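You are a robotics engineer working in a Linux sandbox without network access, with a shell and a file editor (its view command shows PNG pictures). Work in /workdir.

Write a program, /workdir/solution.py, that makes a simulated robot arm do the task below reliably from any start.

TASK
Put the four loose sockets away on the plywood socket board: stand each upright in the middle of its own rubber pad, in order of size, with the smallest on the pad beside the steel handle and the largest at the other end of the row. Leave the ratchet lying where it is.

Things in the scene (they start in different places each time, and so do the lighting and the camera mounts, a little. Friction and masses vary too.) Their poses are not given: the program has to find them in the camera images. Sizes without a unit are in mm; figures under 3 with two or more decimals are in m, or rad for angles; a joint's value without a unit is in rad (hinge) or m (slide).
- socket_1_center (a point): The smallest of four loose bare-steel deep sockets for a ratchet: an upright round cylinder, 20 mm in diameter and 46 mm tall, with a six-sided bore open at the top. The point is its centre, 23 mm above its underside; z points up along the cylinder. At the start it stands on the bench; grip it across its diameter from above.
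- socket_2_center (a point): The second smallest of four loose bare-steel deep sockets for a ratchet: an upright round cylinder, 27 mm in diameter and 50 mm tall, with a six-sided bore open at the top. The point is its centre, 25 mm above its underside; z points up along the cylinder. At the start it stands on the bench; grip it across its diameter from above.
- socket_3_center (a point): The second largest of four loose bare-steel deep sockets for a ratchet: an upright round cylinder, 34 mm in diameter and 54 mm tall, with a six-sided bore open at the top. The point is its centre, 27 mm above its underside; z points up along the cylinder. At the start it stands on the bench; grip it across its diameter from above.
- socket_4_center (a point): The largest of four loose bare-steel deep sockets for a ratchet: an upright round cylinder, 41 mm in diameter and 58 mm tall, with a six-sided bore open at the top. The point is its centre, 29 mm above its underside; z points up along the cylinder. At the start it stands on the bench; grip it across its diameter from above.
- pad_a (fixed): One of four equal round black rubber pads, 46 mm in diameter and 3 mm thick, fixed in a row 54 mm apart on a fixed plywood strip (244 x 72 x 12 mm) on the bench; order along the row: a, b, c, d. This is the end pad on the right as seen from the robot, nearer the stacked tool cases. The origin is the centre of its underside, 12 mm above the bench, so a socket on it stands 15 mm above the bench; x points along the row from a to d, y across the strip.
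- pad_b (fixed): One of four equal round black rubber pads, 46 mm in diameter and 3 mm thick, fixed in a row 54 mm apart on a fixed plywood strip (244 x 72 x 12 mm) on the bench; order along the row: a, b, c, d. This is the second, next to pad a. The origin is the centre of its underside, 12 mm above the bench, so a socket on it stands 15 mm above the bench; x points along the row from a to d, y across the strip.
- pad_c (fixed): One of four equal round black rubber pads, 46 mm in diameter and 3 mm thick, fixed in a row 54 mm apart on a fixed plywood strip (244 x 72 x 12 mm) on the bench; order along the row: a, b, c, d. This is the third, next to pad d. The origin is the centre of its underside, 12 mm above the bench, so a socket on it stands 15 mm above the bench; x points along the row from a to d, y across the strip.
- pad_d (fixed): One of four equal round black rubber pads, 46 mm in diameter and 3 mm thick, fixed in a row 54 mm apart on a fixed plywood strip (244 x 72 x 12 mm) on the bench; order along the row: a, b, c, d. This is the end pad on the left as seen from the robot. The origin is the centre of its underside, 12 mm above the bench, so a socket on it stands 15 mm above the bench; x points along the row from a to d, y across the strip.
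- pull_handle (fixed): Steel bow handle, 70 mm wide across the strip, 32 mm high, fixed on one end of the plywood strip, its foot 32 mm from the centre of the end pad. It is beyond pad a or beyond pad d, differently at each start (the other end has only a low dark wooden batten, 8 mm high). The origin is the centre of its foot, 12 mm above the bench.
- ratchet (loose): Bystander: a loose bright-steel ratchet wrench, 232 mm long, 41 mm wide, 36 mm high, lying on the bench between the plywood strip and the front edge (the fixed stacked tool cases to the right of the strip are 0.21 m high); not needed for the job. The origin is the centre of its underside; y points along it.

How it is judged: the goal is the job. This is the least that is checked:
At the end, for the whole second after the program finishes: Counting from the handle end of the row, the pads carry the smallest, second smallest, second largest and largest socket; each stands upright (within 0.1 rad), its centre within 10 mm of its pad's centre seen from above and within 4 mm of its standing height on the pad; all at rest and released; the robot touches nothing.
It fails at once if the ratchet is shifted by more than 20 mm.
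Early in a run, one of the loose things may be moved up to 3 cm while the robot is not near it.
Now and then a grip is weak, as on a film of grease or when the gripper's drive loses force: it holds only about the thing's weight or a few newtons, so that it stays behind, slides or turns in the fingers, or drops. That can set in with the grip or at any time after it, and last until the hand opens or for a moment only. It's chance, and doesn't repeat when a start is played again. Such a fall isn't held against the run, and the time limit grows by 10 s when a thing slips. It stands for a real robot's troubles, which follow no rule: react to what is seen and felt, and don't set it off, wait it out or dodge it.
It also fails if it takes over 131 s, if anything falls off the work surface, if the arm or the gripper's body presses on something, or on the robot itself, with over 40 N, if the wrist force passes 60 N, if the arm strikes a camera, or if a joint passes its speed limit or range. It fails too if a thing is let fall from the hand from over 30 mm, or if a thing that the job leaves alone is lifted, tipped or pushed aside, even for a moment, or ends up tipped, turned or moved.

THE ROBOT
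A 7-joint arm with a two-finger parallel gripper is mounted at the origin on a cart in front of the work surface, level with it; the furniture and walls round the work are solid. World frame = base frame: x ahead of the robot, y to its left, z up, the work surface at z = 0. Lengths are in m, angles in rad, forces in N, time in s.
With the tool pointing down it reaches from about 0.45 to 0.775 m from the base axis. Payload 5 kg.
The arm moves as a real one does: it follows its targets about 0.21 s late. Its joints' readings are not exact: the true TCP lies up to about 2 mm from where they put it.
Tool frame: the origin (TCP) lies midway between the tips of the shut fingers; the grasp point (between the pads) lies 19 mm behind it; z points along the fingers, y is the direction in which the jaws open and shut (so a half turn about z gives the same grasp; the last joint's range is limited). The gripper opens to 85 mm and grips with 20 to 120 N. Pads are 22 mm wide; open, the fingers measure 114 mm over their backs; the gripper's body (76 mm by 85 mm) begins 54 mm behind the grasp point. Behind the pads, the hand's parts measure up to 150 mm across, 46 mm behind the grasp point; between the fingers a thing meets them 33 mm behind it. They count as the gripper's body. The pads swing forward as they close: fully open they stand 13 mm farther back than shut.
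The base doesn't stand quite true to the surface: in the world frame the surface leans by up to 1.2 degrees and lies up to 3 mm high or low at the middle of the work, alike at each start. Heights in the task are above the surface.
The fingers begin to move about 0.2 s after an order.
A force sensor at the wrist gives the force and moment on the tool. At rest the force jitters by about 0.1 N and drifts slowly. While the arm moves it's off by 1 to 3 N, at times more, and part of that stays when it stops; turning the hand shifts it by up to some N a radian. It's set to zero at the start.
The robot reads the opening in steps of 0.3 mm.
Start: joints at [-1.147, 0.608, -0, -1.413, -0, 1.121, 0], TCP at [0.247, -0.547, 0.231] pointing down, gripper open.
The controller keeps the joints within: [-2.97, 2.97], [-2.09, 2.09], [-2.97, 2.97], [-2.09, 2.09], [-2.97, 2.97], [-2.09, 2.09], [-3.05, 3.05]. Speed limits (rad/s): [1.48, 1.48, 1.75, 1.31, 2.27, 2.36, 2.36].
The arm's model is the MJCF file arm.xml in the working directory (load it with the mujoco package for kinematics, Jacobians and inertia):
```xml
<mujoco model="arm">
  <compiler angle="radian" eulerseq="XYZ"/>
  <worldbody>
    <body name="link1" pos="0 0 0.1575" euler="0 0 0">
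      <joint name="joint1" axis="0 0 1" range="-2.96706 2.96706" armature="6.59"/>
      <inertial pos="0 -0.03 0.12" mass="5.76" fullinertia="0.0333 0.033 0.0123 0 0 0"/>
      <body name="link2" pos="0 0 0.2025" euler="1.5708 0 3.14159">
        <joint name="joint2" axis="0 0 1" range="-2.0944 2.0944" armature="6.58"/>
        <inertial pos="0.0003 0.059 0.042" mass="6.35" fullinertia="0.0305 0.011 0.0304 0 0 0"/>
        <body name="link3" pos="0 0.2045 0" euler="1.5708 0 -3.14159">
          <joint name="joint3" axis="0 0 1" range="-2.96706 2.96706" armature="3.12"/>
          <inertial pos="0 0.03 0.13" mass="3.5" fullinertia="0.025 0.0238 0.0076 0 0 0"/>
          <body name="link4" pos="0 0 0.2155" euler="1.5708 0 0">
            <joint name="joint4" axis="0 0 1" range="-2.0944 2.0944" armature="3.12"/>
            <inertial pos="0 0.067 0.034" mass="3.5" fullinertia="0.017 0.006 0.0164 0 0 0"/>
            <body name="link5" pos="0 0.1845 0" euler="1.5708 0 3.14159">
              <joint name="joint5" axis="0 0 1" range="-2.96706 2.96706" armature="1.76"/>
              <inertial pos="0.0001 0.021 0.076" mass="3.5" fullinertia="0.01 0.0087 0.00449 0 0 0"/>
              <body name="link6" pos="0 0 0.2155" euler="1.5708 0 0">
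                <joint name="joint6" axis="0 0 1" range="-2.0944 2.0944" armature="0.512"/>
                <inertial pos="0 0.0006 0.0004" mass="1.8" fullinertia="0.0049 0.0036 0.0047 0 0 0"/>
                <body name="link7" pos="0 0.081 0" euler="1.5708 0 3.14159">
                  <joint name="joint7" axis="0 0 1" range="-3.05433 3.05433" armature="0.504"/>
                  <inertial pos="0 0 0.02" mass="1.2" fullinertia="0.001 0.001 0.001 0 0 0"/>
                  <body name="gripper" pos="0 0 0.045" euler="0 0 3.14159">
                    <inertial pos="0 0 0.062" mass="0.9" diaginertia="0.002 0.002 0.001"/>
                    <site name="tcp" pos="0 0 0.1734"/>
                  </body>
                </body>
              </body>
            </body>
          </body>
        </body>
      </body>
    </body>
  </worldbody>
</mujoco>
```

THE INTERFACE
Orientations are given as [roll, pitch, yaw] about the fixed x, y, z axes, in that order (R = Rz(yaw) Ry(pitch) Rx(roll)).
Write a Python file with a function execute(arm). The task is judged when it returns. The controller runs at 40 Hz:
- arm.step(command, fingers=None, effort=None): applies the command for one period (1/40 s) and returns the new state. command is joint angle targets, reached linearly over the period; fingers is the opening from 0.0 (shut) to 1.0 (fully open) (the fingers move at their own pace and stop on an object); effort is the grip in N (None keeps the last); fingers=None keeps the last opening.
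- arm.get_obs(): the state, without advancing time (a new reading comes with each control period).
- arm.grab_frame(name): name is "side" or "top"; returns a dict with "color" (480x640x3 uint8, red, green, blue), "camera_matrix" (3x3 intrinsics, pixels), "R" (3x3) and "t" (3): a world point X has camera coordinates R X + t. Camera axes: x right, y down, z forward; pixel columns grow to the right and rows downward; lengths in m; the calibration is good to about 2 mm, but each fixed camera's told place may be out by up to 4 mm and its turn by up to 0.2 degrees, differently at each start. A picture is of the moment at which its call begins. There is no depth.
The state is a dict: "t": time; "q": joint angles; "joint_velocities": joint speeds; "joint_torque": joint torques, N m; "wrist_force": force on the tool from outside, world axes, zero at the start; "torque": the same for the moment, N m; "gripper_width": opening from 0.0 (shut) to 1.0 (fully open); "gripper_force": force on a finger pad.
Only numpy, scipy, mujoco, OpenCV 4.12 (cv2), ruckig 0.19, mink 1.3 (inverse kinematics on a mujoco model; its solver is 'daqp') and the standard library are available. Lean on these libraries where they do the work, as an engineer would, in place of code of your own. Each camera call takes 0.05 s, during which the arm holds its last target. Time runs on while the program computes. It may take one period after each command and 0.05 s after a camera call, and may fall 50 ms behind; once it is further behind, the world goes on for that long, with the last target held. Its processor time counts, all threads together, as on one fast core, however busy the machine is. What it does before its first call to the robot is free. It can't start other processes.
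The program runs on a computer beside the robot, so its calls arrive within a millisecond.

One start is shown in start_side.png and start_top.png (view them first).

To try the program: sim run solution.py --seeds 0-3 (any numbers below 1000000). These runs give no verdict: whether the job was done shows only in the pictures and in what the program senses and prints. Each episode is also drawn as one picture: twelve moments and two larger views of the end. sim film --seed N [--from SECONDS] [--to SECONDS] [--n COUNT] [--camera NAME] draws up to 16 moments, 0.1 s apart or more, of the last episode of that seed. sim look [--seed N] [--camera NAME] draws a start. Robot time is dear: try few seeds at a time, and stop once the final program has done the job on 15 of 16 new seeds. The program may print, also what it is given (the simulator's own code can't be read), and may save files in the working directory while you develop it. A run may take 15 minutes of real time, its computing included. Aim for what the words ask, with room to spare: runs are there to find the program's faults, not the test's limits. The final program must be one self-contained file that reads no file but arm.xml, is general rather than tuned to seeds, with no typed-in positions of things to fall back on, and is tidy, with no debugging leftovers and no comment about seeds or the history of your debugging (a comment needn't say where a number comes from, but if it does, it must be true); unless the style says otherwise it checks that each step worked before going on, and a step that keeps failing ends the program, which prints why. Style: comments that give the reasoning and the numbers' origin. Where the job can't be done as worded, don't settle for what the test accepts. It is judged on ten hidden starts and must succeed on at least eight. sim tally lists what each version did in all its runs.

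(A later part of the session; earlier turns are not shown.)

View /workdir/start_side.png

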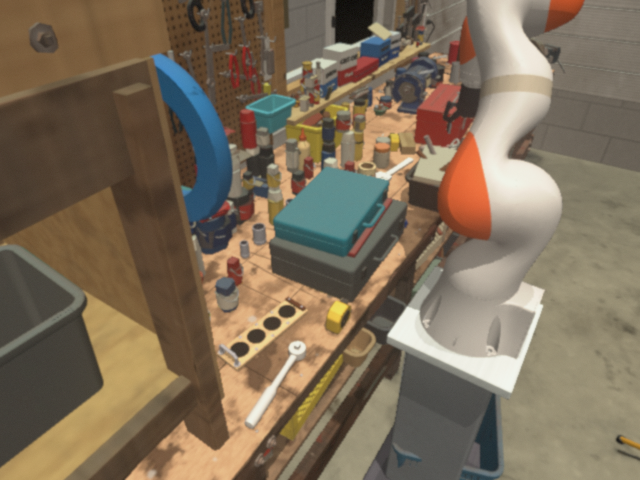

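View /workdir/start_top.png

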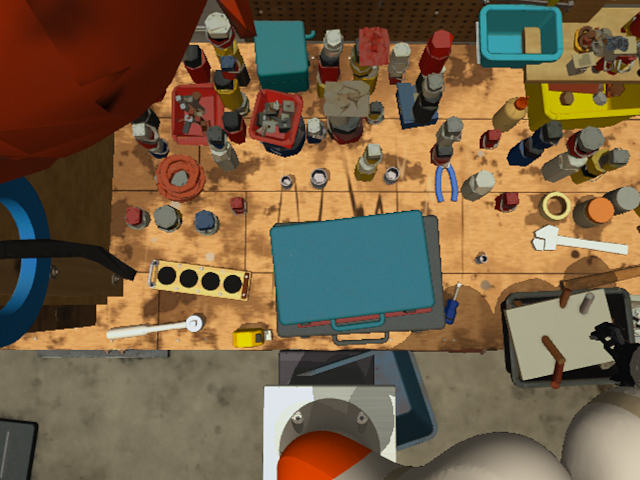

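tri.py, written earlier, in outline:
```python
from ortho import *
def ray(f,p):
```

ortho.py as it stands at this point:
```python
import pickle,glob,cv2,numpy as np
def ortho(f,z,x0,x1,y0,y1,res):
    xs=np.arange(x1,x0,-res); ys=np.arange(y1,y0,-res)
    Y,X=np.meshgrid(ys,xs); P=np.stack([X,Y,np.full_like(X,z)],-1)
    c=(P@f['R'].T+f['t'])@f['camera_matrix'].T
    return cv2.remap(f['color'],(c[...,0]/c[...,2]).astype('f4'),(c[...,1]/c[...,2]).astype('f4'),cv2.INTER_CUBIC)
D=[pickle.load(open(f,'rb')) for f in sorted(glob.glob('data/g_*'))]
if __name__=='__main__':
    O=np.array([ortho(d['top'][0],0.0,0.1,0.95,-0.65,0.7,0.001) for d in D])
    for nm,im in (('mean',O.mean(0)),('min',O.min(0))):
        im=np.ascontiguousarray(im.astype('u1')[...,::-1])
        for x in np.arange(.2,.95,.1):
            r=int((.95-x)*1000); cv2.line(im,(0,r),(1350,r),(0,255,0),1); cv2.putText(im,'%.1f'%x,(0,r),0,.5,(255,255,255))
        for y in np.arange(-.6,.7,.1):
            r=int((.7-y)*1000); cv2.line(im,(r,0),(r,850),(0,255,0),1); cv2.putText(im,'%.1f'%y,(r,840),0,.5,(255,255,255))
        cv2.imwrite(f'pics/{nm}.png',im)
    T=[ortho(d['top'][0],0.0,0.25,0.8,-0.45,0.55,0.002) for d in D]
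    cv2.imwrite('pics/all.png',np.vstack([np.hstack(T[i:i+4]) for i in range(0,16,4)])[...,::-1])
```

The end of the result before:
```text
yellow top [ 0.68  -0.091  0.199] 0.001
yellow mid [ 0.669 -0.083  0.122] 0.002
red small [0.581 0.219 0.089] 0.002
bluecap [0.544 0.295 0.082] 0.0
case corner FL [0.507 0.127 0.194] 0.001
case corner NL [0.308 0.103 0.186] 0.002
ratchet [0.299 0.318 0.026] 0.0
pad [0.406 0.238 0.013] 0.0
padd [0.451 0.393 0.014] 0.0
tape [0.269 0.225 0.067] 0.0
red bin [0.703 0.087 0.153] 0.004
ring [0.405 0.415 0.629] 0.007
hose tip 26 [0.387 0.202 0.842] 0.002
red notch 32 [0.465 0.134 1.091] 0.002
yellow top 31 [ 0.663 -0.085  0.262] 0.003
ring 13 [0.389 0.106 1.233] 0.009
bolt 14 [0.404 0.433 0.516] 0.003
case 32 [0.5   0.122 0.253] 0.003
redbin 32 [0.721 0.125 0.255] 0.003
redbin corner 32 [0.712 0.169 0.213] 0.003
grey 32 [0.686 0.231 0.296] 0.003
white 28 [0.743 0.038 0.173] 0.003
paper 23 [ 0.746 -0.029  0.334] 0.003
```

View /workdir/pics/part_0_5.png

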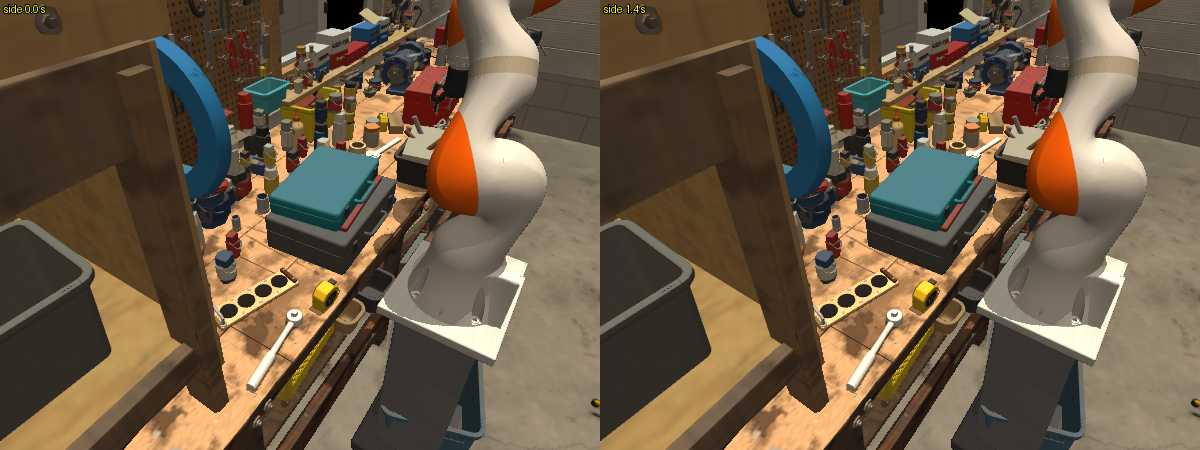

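```bash
cd /workdir; cat > ring.py <<'E'
from tri import *
from scipy.optimize import minimize
from scipy.spatial.transform import Rotation as Ro
T,S=D[5]['top'][0],D[5]['side'][0]
def at(f,p,ax,v):
    o,d=ray(f,(np.array(p)+.5)/3-.5); return np.round(o+d*(v-o[ax])/d[ax],3)
for p in [(695,1165),(680,1325),(712,1290),(580,1240)]: print('side',p,at(S,p,2,0))
for p in [(356,400),(350,700),(390,790),(390,878),(345,882),(345,903),(312,907),(312,968)]: print('top',p,at(T,p,2,0))
def proj(f,P):
    c=(P@f['R'].T+f['t'])@f['camera_matrix'].T; return c[...,:2]/c[...,2:]
def mask(f,box):
    h=cv2.cvtColor(f['color'],cv2.COLOR_RGB2HSV); m=((h[...,0]>95)&(h[...,0]<110)&(h[...,1]>130)).astype('u1')
    n,l,s,_=cv2.connectedComponentsWithStats(m); 
    mm=np.zeros_like(m); mm[box]=m[box]; return mm
a=np.linspace(0,2*np.pi,49)
def render(f,p):
    c=p[:3]; R=Ro.from_euler('zx',p[3:5]).as_matrix(); im=np.zeros((480,640),'u1')
    rr=[proj(f,c+np.stack([r*np.cos(a),0*a+y,r*np.sin(a)],1)@R.T) for r,y in ((p[5],-p[7]),(p[5],p[7]),(p[6],p[7]),(p[6],-p[7]))]
    for k in range(4):
        A,B=rr[k],rr[(k+1)%4]
        for i in range(48): cv2.fillConvexPoly(im,(np.array([A[i],A[i+1],B[i+1],B[i]])*16).astype('i4'),1,shift=4)
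    return im
V=[]
for d in D[:6]:
    t,s=d['top'][0],d['side'][0]
    vt=np.zeros((480,640),bool); vt[190:225,:90]=1; vt[260:360,:90]=1
    vs=np.zeros((480,640),bool)
    V.append((t,mask(t,np.s_[150:370,0:90]),vt))
    m=mask(s,np.s_[20:225,140:260]); n,l,st,_=cv2.connectedComponentsWithStats(m); m=(l==1+st[1:,4].argmax()).astype('u1')
    for r in range(20,205):
        w=np.nonzero(m[r])[0]
        vs[r,int(160+(r-40)*.23)+12:260]=1
    V.append((s,m,vs))
def cost(p): return sum(((render(f,p)!=m)&v).sum() for f,m,v in V)
best=None
for y0 in (.44,.48):
  p=np.array([.41,y0,.5,0,0,.13,.09,.02])
  for k in range(3):
    r=minimize(cost,p,method='Nelder-Mead',options=dict(initial_simplex=np.vstack([p,p+np.diag([.02,.02,.04,.1,.1,.02,.02,.01])/(k+1)]),maxfev=400)); p=r.x
  print(r.fun,np.round(p,3))
out=[]
for f,m,v in V[:2]:
    im=f['color'][...,::-1].copy(); cs,_=cv2.findContours(render(f,p),cv2.RETR_LIST,1); cv2.drawContours(im,cs,-1,(0,255,0),1); out.append(im[:,:320])
cv2.imwrite('pics/a.png',cv2.resize(np.hstack(out),None,fx=2,fy=2))
E
python ring.py
```

View /workdir/pics/a.png

```text
side (695, 1165) [0.369 0.509 0.   ]
side (680, 1325) [0.297 0.603 0.   ]
side (712, 1290) [0.295 0.573 0.   ]
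side (580, 1240) [0.395 0.596 0.   ]
top (356, 400) [0.777 0.544 0.   ]
top (350, 700) [0.518 0.545 0.   ]
top (390, 790) [0.441 0.51  0.   ]
top (390, 878) [0.368 0.509 0.   ]
top (345, 882) [0.365 0.547 0.   ]
top (345, 903) [0.348 0.546 0.   ]
top (312, 907) [ 0.345  0.574 -0.   ]
top (312, 968) [0.295 0.573 0.   ]
25433.0 [ 0.51   0.41   0.521 -0.104 -0.026  0.107  0.141  0.017]
4385.0 [ 0.423  0.486  0.571 -0.003 -0.002  0.128  0.084  0.011]
```

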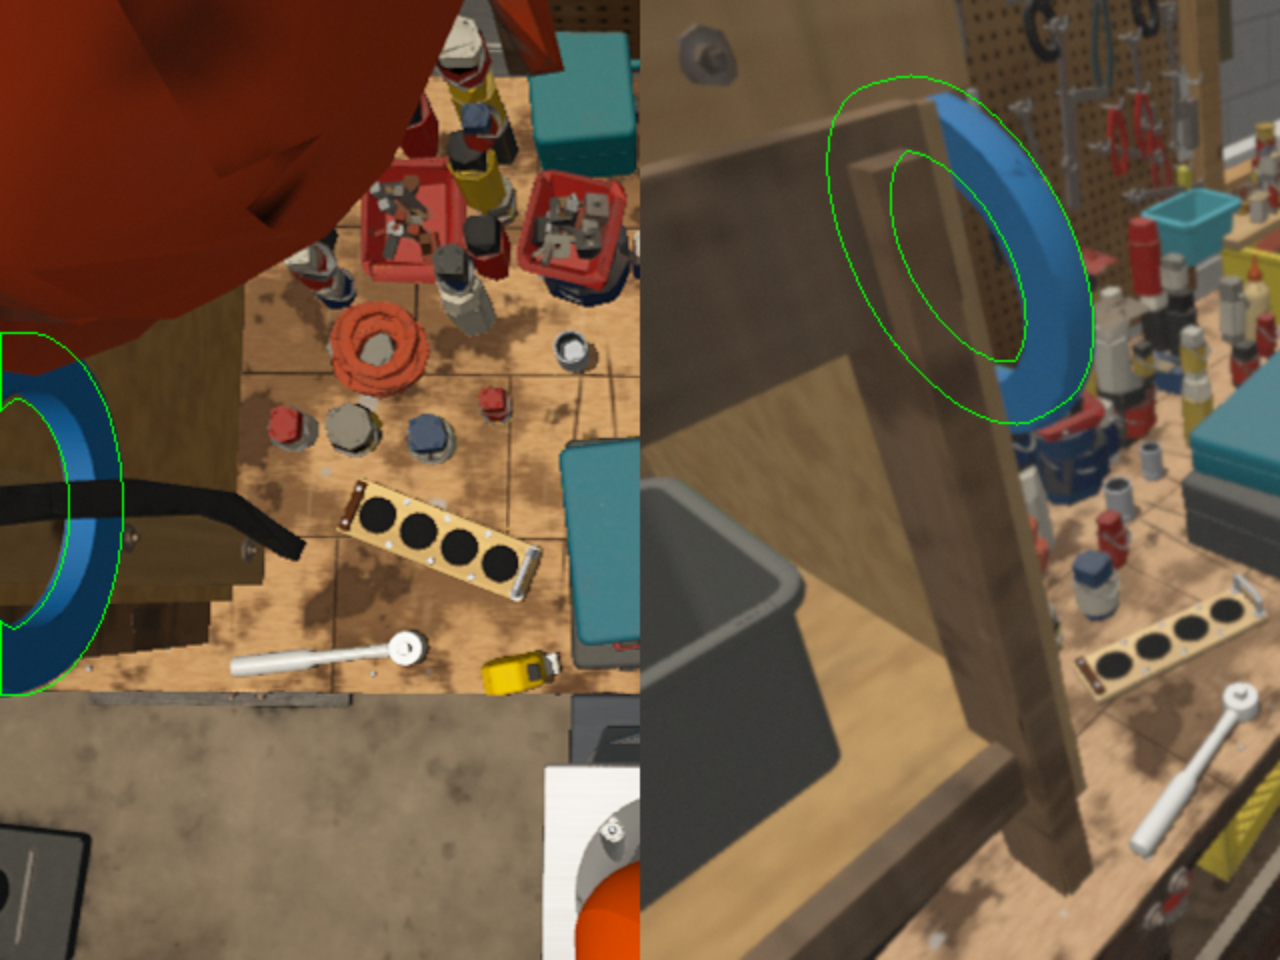

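```bash
cd /workdir; python -c "
from ortho import *
rows=[]
for j in range(0,32,4):
  r=[]
  for d in D[j:j+4]:
    for x,y in [(.65,.13),(.66,.01),(.65,-.165),(.47,-.37)]:
        r.append(ortho(d['top'][0],.05,x-.05,x+.0501,y-.05,y+.0501,.0008)[:125,:125])
  rows.append(np.hstack(r))
im=np.vstack(rows)
cv2.imwrite('pics/a.png',im[...,::-1])
f=im.astype('f4'); c=(f[...,0]-f[...,2])/(f[...,0]+f[...,2]+10)
cv2.imwrite('pics/b.png',np.clip(c*500+40,0,255).astype('u1'))
"
```

View /workdir/pics/a.png

View /workdir/pics/b.png

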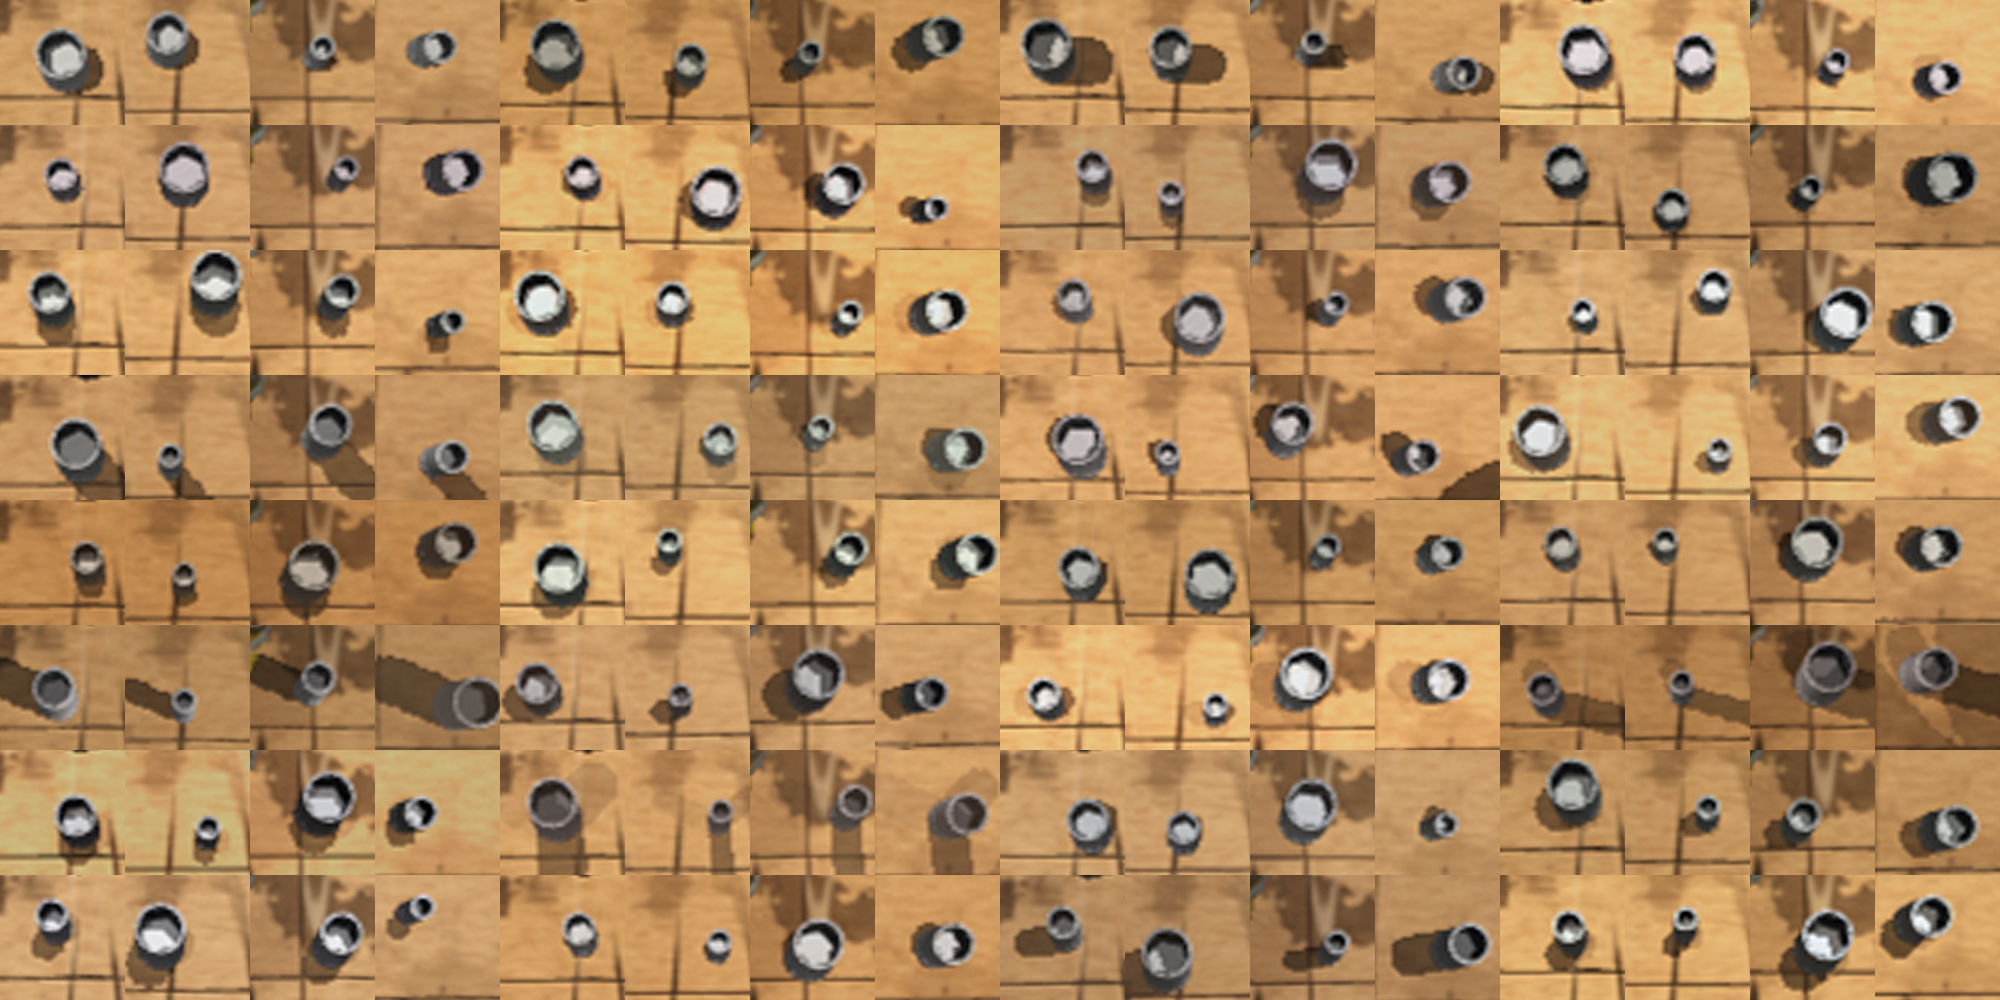

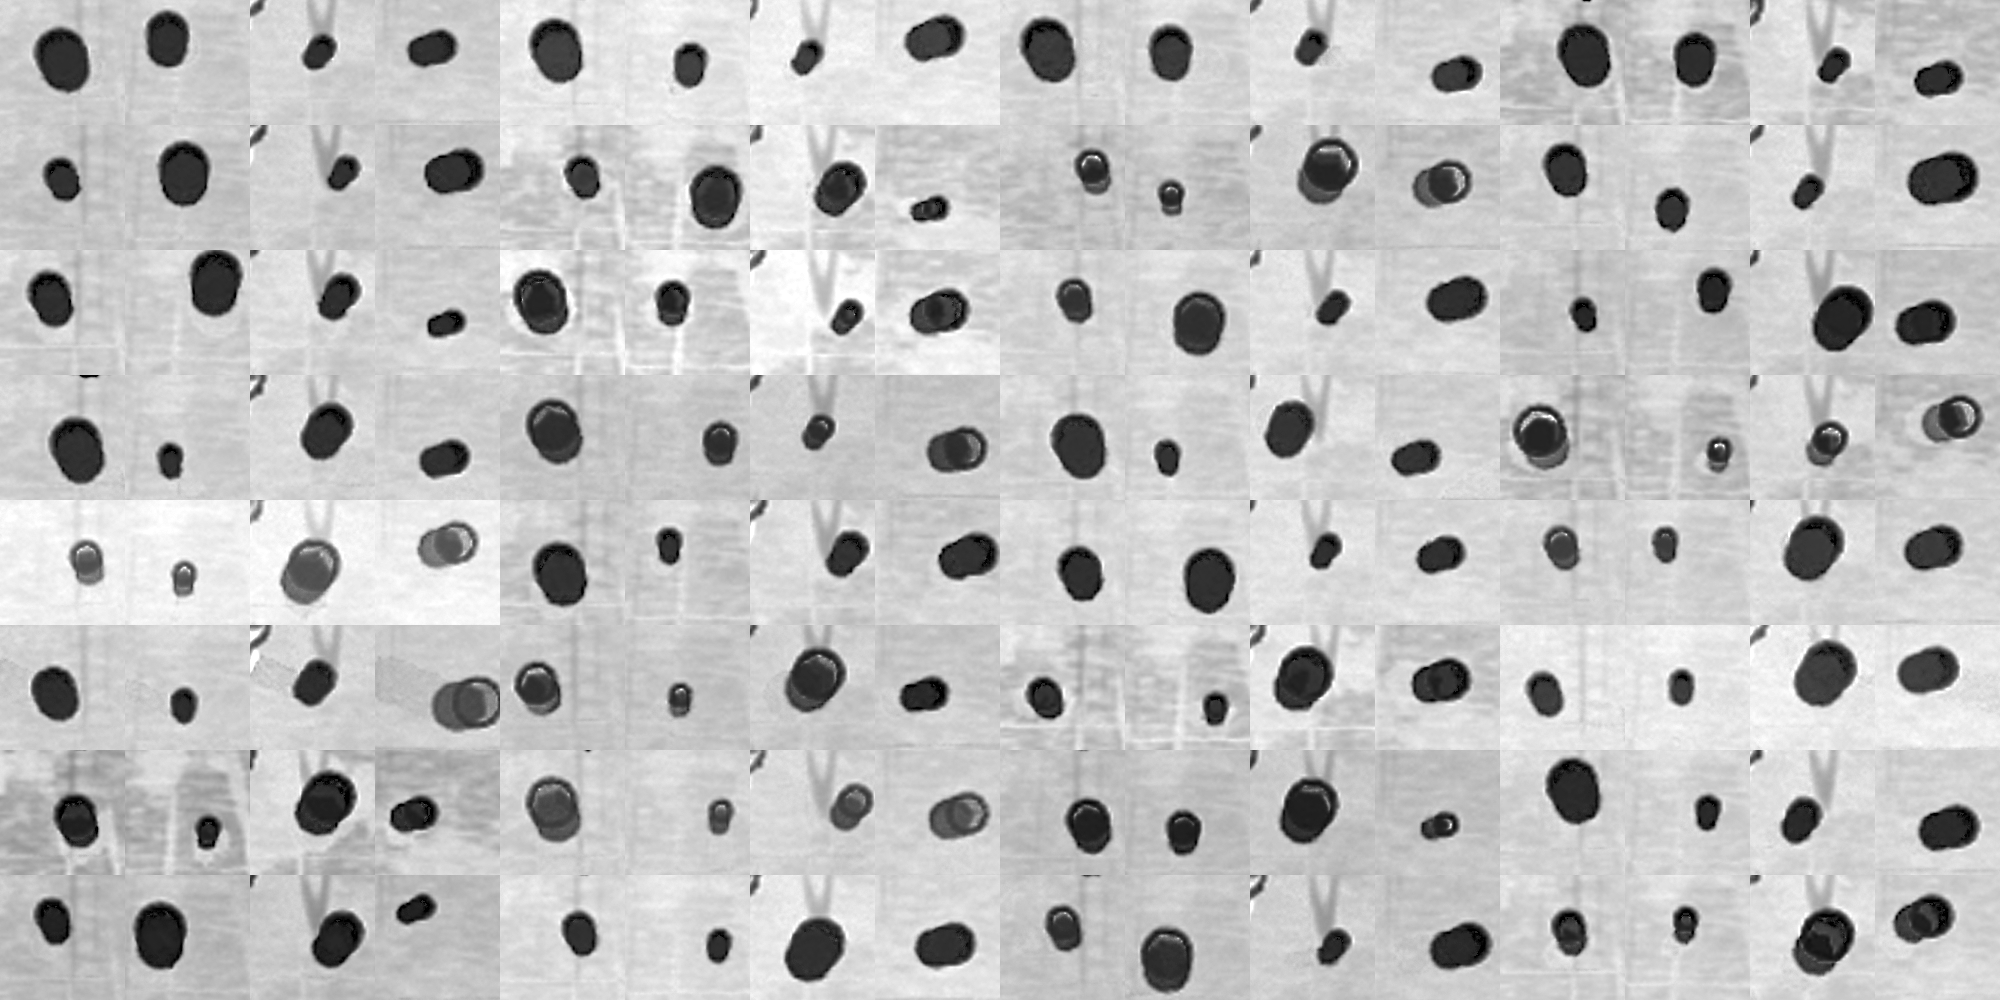

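```bash
cd /workdir; cat > err.py <<'E'
from tri import *
def ch(im):
    f=im.astype('f4'); return cv2.GaussianBlur(np.log(f[...,0]+5),(0,0),1.5)-cv2.GaussianBlur(np.log(f[...,0]+5),(0,0),8)
for nm,b in [('left',(.3,.39,.33,.48)),('mid',(.59,.64,-.2,.1)),('right',(.36,.44,-.42,-.28)),('wrench',(.45,.56,-.66,-.47))]:
    t=ch(ortho(D[3]['top'][0],0,*b,.0005)); E=[]
    for d in D:
        o=ch(ortho(d['top'][0],0,b[0]-.02,b[1]+.02,b[2]-.02,b[3]+.02,.0005)); l=cv2.minMaxLoc(cv2.matchTemplate(o,t,cv2.TM_CCOEFF_NORMED))[3]; E.append([l[1]*.5,l[0]*.5])
    E=np.array(E); E-=np.median(E,0); print(nm,E.std(0),np.abs(E).max(0)); print(E[:10].T)
E
python err.py
cat > probe.py <<'E'
import numpy as np, mujoco, mink, pickle, time
from scipy.spatial.transform import Rotation as Ro
m=mujoco.MjModel.from_xml_path('arm.xml'); c=mink.Configuration(m)
ft=mink.FrameTask('tcp','site',1,1); pt=mink.PostureTask(m,cost=[0,0,.3,0,0,0,0]); pt.set_target(np.zeros(7))
def ik(q,p,R):
    c.update(q); ft.set_target(mink.SE3.from_rotation_and_translation(mink.SO3.from_matrix(R),np.array(p)))
    for i in range(30): c.integrate_inplace(mink.solve_ik(c,[ft,pt],1.,'daqp',damping=1e-3),1.)
    return c.q.copy()
def rot(yaw,tilt): return Ro.from_euler('ZYX',[yaw,tilt,np.pi]).as_matrix()
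def execute(arm):
    o=arm.get_obs(); q=o['q']; c.update(q); T=c.get_transform_frame_to_world('tcp','site'); print(T.translation(),Ro.from_matrix(T.rotation().as_matrix()).as_euler('ZYX'))
    y0=Ro.from_matrix(T.rotation().as_matrix()).as_euler('ZYX')[0]
    out=[(o,arm.grab_frame('top'),arm.grab_frame('side'))]; log=[]
    s=1 if y0>0 else -1
    for p,R,f,dur in [((.27,-.53,.3),rot(y0,0),0,1),((.42,-.08,.26),rot(s*np.pi/2,-s*.7),0,3),((.42,-.08,.26),rot(s*np.pi/2,-s*.7),.5,.3),((.42,-.08,.26),rot(s*np.pi/2,-s*.7),1,.3)]:
        q1=ik(q,p,R); print(np.round(q1,2)); n=int(dur*40)
        for i in range(n+32):
            u=min(1,(i+1)/n); cmd=q+(q1-q)*u**3*(10-15*u+6*u*u); o=arm.step(cmd,f,40); log.append((cmd,o))
        q=q1; print(np.round(o['q']-q,4),o['wrist_force'],o['gripper_width'])
        out.append((o,arm.grab_frame('top'),arm.grab_frame('side')))
    pickle.dump((out,log),open('data/p_%d.pkl'%time.time_ns(),'wb'))
E
python -c "
from probe import *
q=np.array([-1.147, 0.608, -0, -1.413, -0, 1.121, 0]); c.update(q); T=c.get_transform_frame_to_world('tcp','site'); y=Ro.from_matrix(T.rotation().as_matrix()).as_euler('ZYX');print(y)
s=np.sign(y[0]);R=rot(s*np.pi/2,-s*.7);print(R[:,2]); t=time.time();print(ik(q,(.42,-.08,.26),R),(time.time()-t)/30)"
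```

```text
left [2.94575801 2.79923085] [7. 5.]
[[-4.   1.5 -4.5  2.   0.  -1.  -1.  -2.  -7.   1. ]
 [ 0.  -3.5 -1.   0.5  4.5  1.5  2.5  0.5 -0.5  1. ]]
mid [2.84456547 2.74413437] [5.75 5.5 ]
[[-3.25  2.25 -3.75  4.75 -0.75  1.25 -1.75 -2.25 -5.75  0.75]
 [ 0.5  -4.    0.    0.    4.    0.5   2.    0.   -0.5   1.5 ]]
right [2.70416346 3.85323398] [ 5.75 10.5 ]
[[-2.75  1.75 -4.25  4.75 -1.25  0.75 -2.75 -3.25 -5.75  0.25]
 [ 1.5  -4.5  10.5  -1.    5.   -0.5   3.5   0.5   0.    2.5 ]]
wrench [2.83601283 3.32353704] [6.5  7.75]
[[-2.    3.   -3.5   6.5  -1.5   1.5  -2.5  -3.   -4.5   1.  ]
 [ 1.75 -4.75  1.25 -0.75  5.75 -0.25  4.25  0.75  0.25  2.75]]
[-1.14699758e+00  4.09999966e-04 -3.14159077e+00]
[-1.66533454e-16  6.44217687e-01 -7.64842187e-01]
[-5.76172329e-01  4.60093349e-01 -5.08996474e-19 -1.77731132e+00
  5.83580968e-01  1.37241990e+00  7.37210365e-01] 0.0003263235092163086
```

```bash
cd /workdir; sim run probe.py --seeds 0-1; python -c "
import pickle,glob,cv2,numpy as np
R=[]
for f in sorted(glob.glob('data/p_*')):
    out,log=pickle.load(open(f,'rb'))
    R.append(np.hstack([cv2.resize(o[1]['color'][150:300,330:480,::-1],None,fx=4,fy=4,interpolation=cv2.INTER_CUBIC) for o in out[2:]]))
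cv2.imwrite('pics/a.png',np.vstack(R))
cv2.imwrite('pics/b.png',np.hstack([out[2][1]['color'],out[2][2]['color']])[...,::-1])
for c,o in log[72:230:6]: print(round(o['t'],2),np.round(c[[0,4]],3),np.round(o['q'][[0,4]],3),np.round(o['wrist_force'],2),np.round(o['torque'],2),round(o['gripper_width'],3),round(o['gripper_force'],1))
print([round(o['gripper_width'],2) for c,o in log[:50]])
"
```

View /workdir/pics/a.png

View /workdir/pics/b.png

```text
seed 0: ran (9.6 s)
  peaks (forces smoothed over 0.04 s; joint_speed as a share of its limit): {'wrist_N': 0.73, 'joint_speed': 0.22}
  printed:
    [ 0.24674509 -0.54692283  0.23132853] [-1.14702299e+00 -5.86248746e-05 -3.14156951e+00]
    [-1.1   0.53  0.   -1.35 -0.    1.26  0.05]
    [-0.0001  0.     -0.     -0.      0.      0.     -0.    ] [ 0.12259972  0.35666106 -0.17390844] 0.0
    [-0.58  0.46 -0.   -1.78  0.58  1.37  0.74]
    [-0.  0. -0.  0. -0.  0. -0.] [ 0.23373725 -0.55799865  0.67925018] 0.0
    [-0.58  0.46  0.   -1.78  0.58  1.37  0.74]
    [ 0.  0.  0.  0.  0. -0. -0.] [ 0.27903759 -0.31486553  0.79040284] 0.49920374707259946
    [-0.58  0.46  0.   -1.78  0.58  1.37  0.74]
    [-0.  0. -0.  0.  0. -0.  0.] [ 0.45987635 -0.64788154  0.71228082] 0.9984074941451989
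seed 1: ran (9.6 s)
  peaks (forces smoothed over 0.04 s; joint_speed as a share of its limit): {'wrist_N': 0.72, 'joint_speed': 0.22}
  printed:
    [ 0.24672927 -0.54689427  0.23130713] [-1.14698273e+00  4.87330029e-05 -3.14158228e+00]
    [-1.1   0.53 -0.   -1.35 -0.    1.26  0.05]
    [ 0. -0.  0.  0.  0. -0.  0.] [0.38208435 0.13270113 0.25475991] 0.0
    [-0.58  0.46  0.   -1.78  0.58  1.37  0.74]
    [ 0. -0. -0.  0. -0. -0. -0.] [-0.24196809 -0.09003761 -0.38711421] 0.0
    [-0.58  0.46 -0.   -1.78  0.58  1.37  0.74]
    [ 0.  0. -0.  0.  0.  0.  0.] [-0.31508233 -0.03936441 -0.47764844] 0.49920374707259946
    [-0.58  0.46  0.   -1.78  0.58  1.37  0.74]
    [ 0.  0.  0. -0.  0.  0. -0.] [-0.15600955 -0.03195286 -0.49150716] 0.9984074941451989
seed 0 drawn, picture: /workdir/pics/film_34_0.png
seed 1 drawn, picture: /workdir/pics/film_34_1.png
2 run
2.02 [-1.1  0. ] [-1.1 -0. ] [0.07 0.11 0.35] [-0.  0.  0.] 0.0 0.0
2.17 [-1.099e+00  1.000e-03] [-1.1  0. ] [0.11 0.33 0.48] [-0.    0.    0.01] 0.0 0.0
2.33 [-1.094  0.006] [-1.099e+00  1.000e-03] [-0.15  0.05  0.29] [-0.01  0.01 -0.  ] 0.0 0.0
2.48 [-1.083  0.018] [-1.095  0.006] [-0.17 -0.18 -0.13] [-0.02  0.02  0.  ] 0.0 0.0
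2.62 [-1.066  0.038] [-1.086  0.016] [-0.26  0.24  0.43] [-0.04  0.03  0.  ] 0.0 0.0
2.77 [-1.041  0.066] [-1.07   0.033] [-0.77 -0.29  0.77] [-0.07  0.04 -0.01] 0.0 0.0
2.92 [-1.008  0.102] [-1.047  0.059] [-0.78 -0.49  0.27] [-0.1   0.05  0.01] 0.0 0.0
3.08 [-0.97   0.145] [-1.017  0.092] [-0.54 -0.76 -0.32] [-0.14  0.05 -0.  ] 0.0 0.0
3.23 [-0.926  0.194] [-0.981  0.133] [ 0.8  -0.11 -0.83] [-0.19  0.05  0.  ] 0.0 0.0
3.38 [-0.879  0.246] [-0.939  0.179] [-0.27 -0.67 -0.65] [-0.25  0.07  0.  ] 0.0 0.0
3.52 [-0.83   0.301] [-0.893  0.231] [-1.28 -0.08 -0.68] [-0.31  0.05  0.01] 0.0 0.0
3.67 [-0.781  0.355] [-0.845  0.284] [-0.45 -0.22 -1.39] [-0.37  0.06 -0.  ] 0.0 0.0
3.83 [-0.735  0.407] [-0.797  0.338] [ 0.42 -0.38 -1.22] [-0.42  0.05 -0.  ] 0.0 0.0
3.98 [-0.693  0.454] [-0.75  0.39] [-0.99  0.26 -1.98] [-0.49  0.06  0.  ] 0.0 0.0
4.12 [-0.656  0.495] [-0.707  0.438] [-0.22 -0.48 -0.58] [-0.54  0.04  0.  ] 0.0 0.0
4.28 [-0.626  0.528] [-0.669  0.48 ] [ 0.66  0.3  -0.82] [-0.59  0.02  0.  ] 0.0 0.0
4.42 [-0.603  0.553] [-0.637  0.516] [-0.15 -0.89 -0.18] [-0.63  0.01  0.01] 0.0 0.0
4.58 [-0.588  0.57 ] [-0.612  0.544] [ 0.68  0.11 -0.19] [-0.66  0.01  0.01] 0.0 0.0
4.72 [-0.58  0.58] [-0.594  0.563] [-0.03  0.08 -0.69] [-0.67  0.   -0.  ] 0.0 0.0
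4.88 [-0.577  0.583] [-0.584  0.575] [ 0.09 -0.03 -0.45] [-0.7  -0.01  0.01] 0.0 0.0
5.03 [-0.576  0.584] [-0.579  0.581] [-0.25 -0.35 -0.8 ] [-0.7  -0.    0.01] 0.0 0.0
5.17 [-0.576  0.584] [-0.577  0.583] [-0.27 -0.16 -0.58] [-0.71 -0.    0.01] 0.0 0.0
5.33 [-0.576  0.584] [-0.576  0.583] [-0.31 -0.18 -0.33] [-0.71 -0.    0.  ] 0.0 0.0
5.47 [-0.576  0.584] [-0.576  0.584] [-0.38 -0.07 -0.59] [-0.71 -0.    0.01] 0.0 0.0
5.62 [-0.576  0.584] [-0.576  0.584] [-0.17 -0.09 -0.48] [-0.71 -0.01  0.01] 0.0 0.0
5.78 [-0.576  0.584] [-0.576  0.584] [-0.48  0.05 -0.41] [-0.71 -0.    0.01] 0.0 0.0
6.03 [-0.576  0.584] [-0.576  0.584] [-0.36 -0.18 -0.72] [-0.72  0.    0.01] 0.0 0.0
[1.0, 1.0, 1.0, 1.0, 1.0, 1.0, 1.0, 1.0, 0.97, 0.93, 0.9, 0.86, 0.82, 0.78, 0.74, 0.69, 0.65, 0.61, 0.56, 0.52, 0.47, 0.42, 0.38, 0.33, 0.28, 0.24, 0.19, 0.14, 0.1, 0.05, 0.01, 0.0, 0.0, 0.0, 0.0, 0.0, 0.0, 0.0, 0.0, 0.0, 0.0, 0.0, 0.0, 0.0, 0.0, 0.0, 0.0, 0.0, 0.0, 0.0]
```

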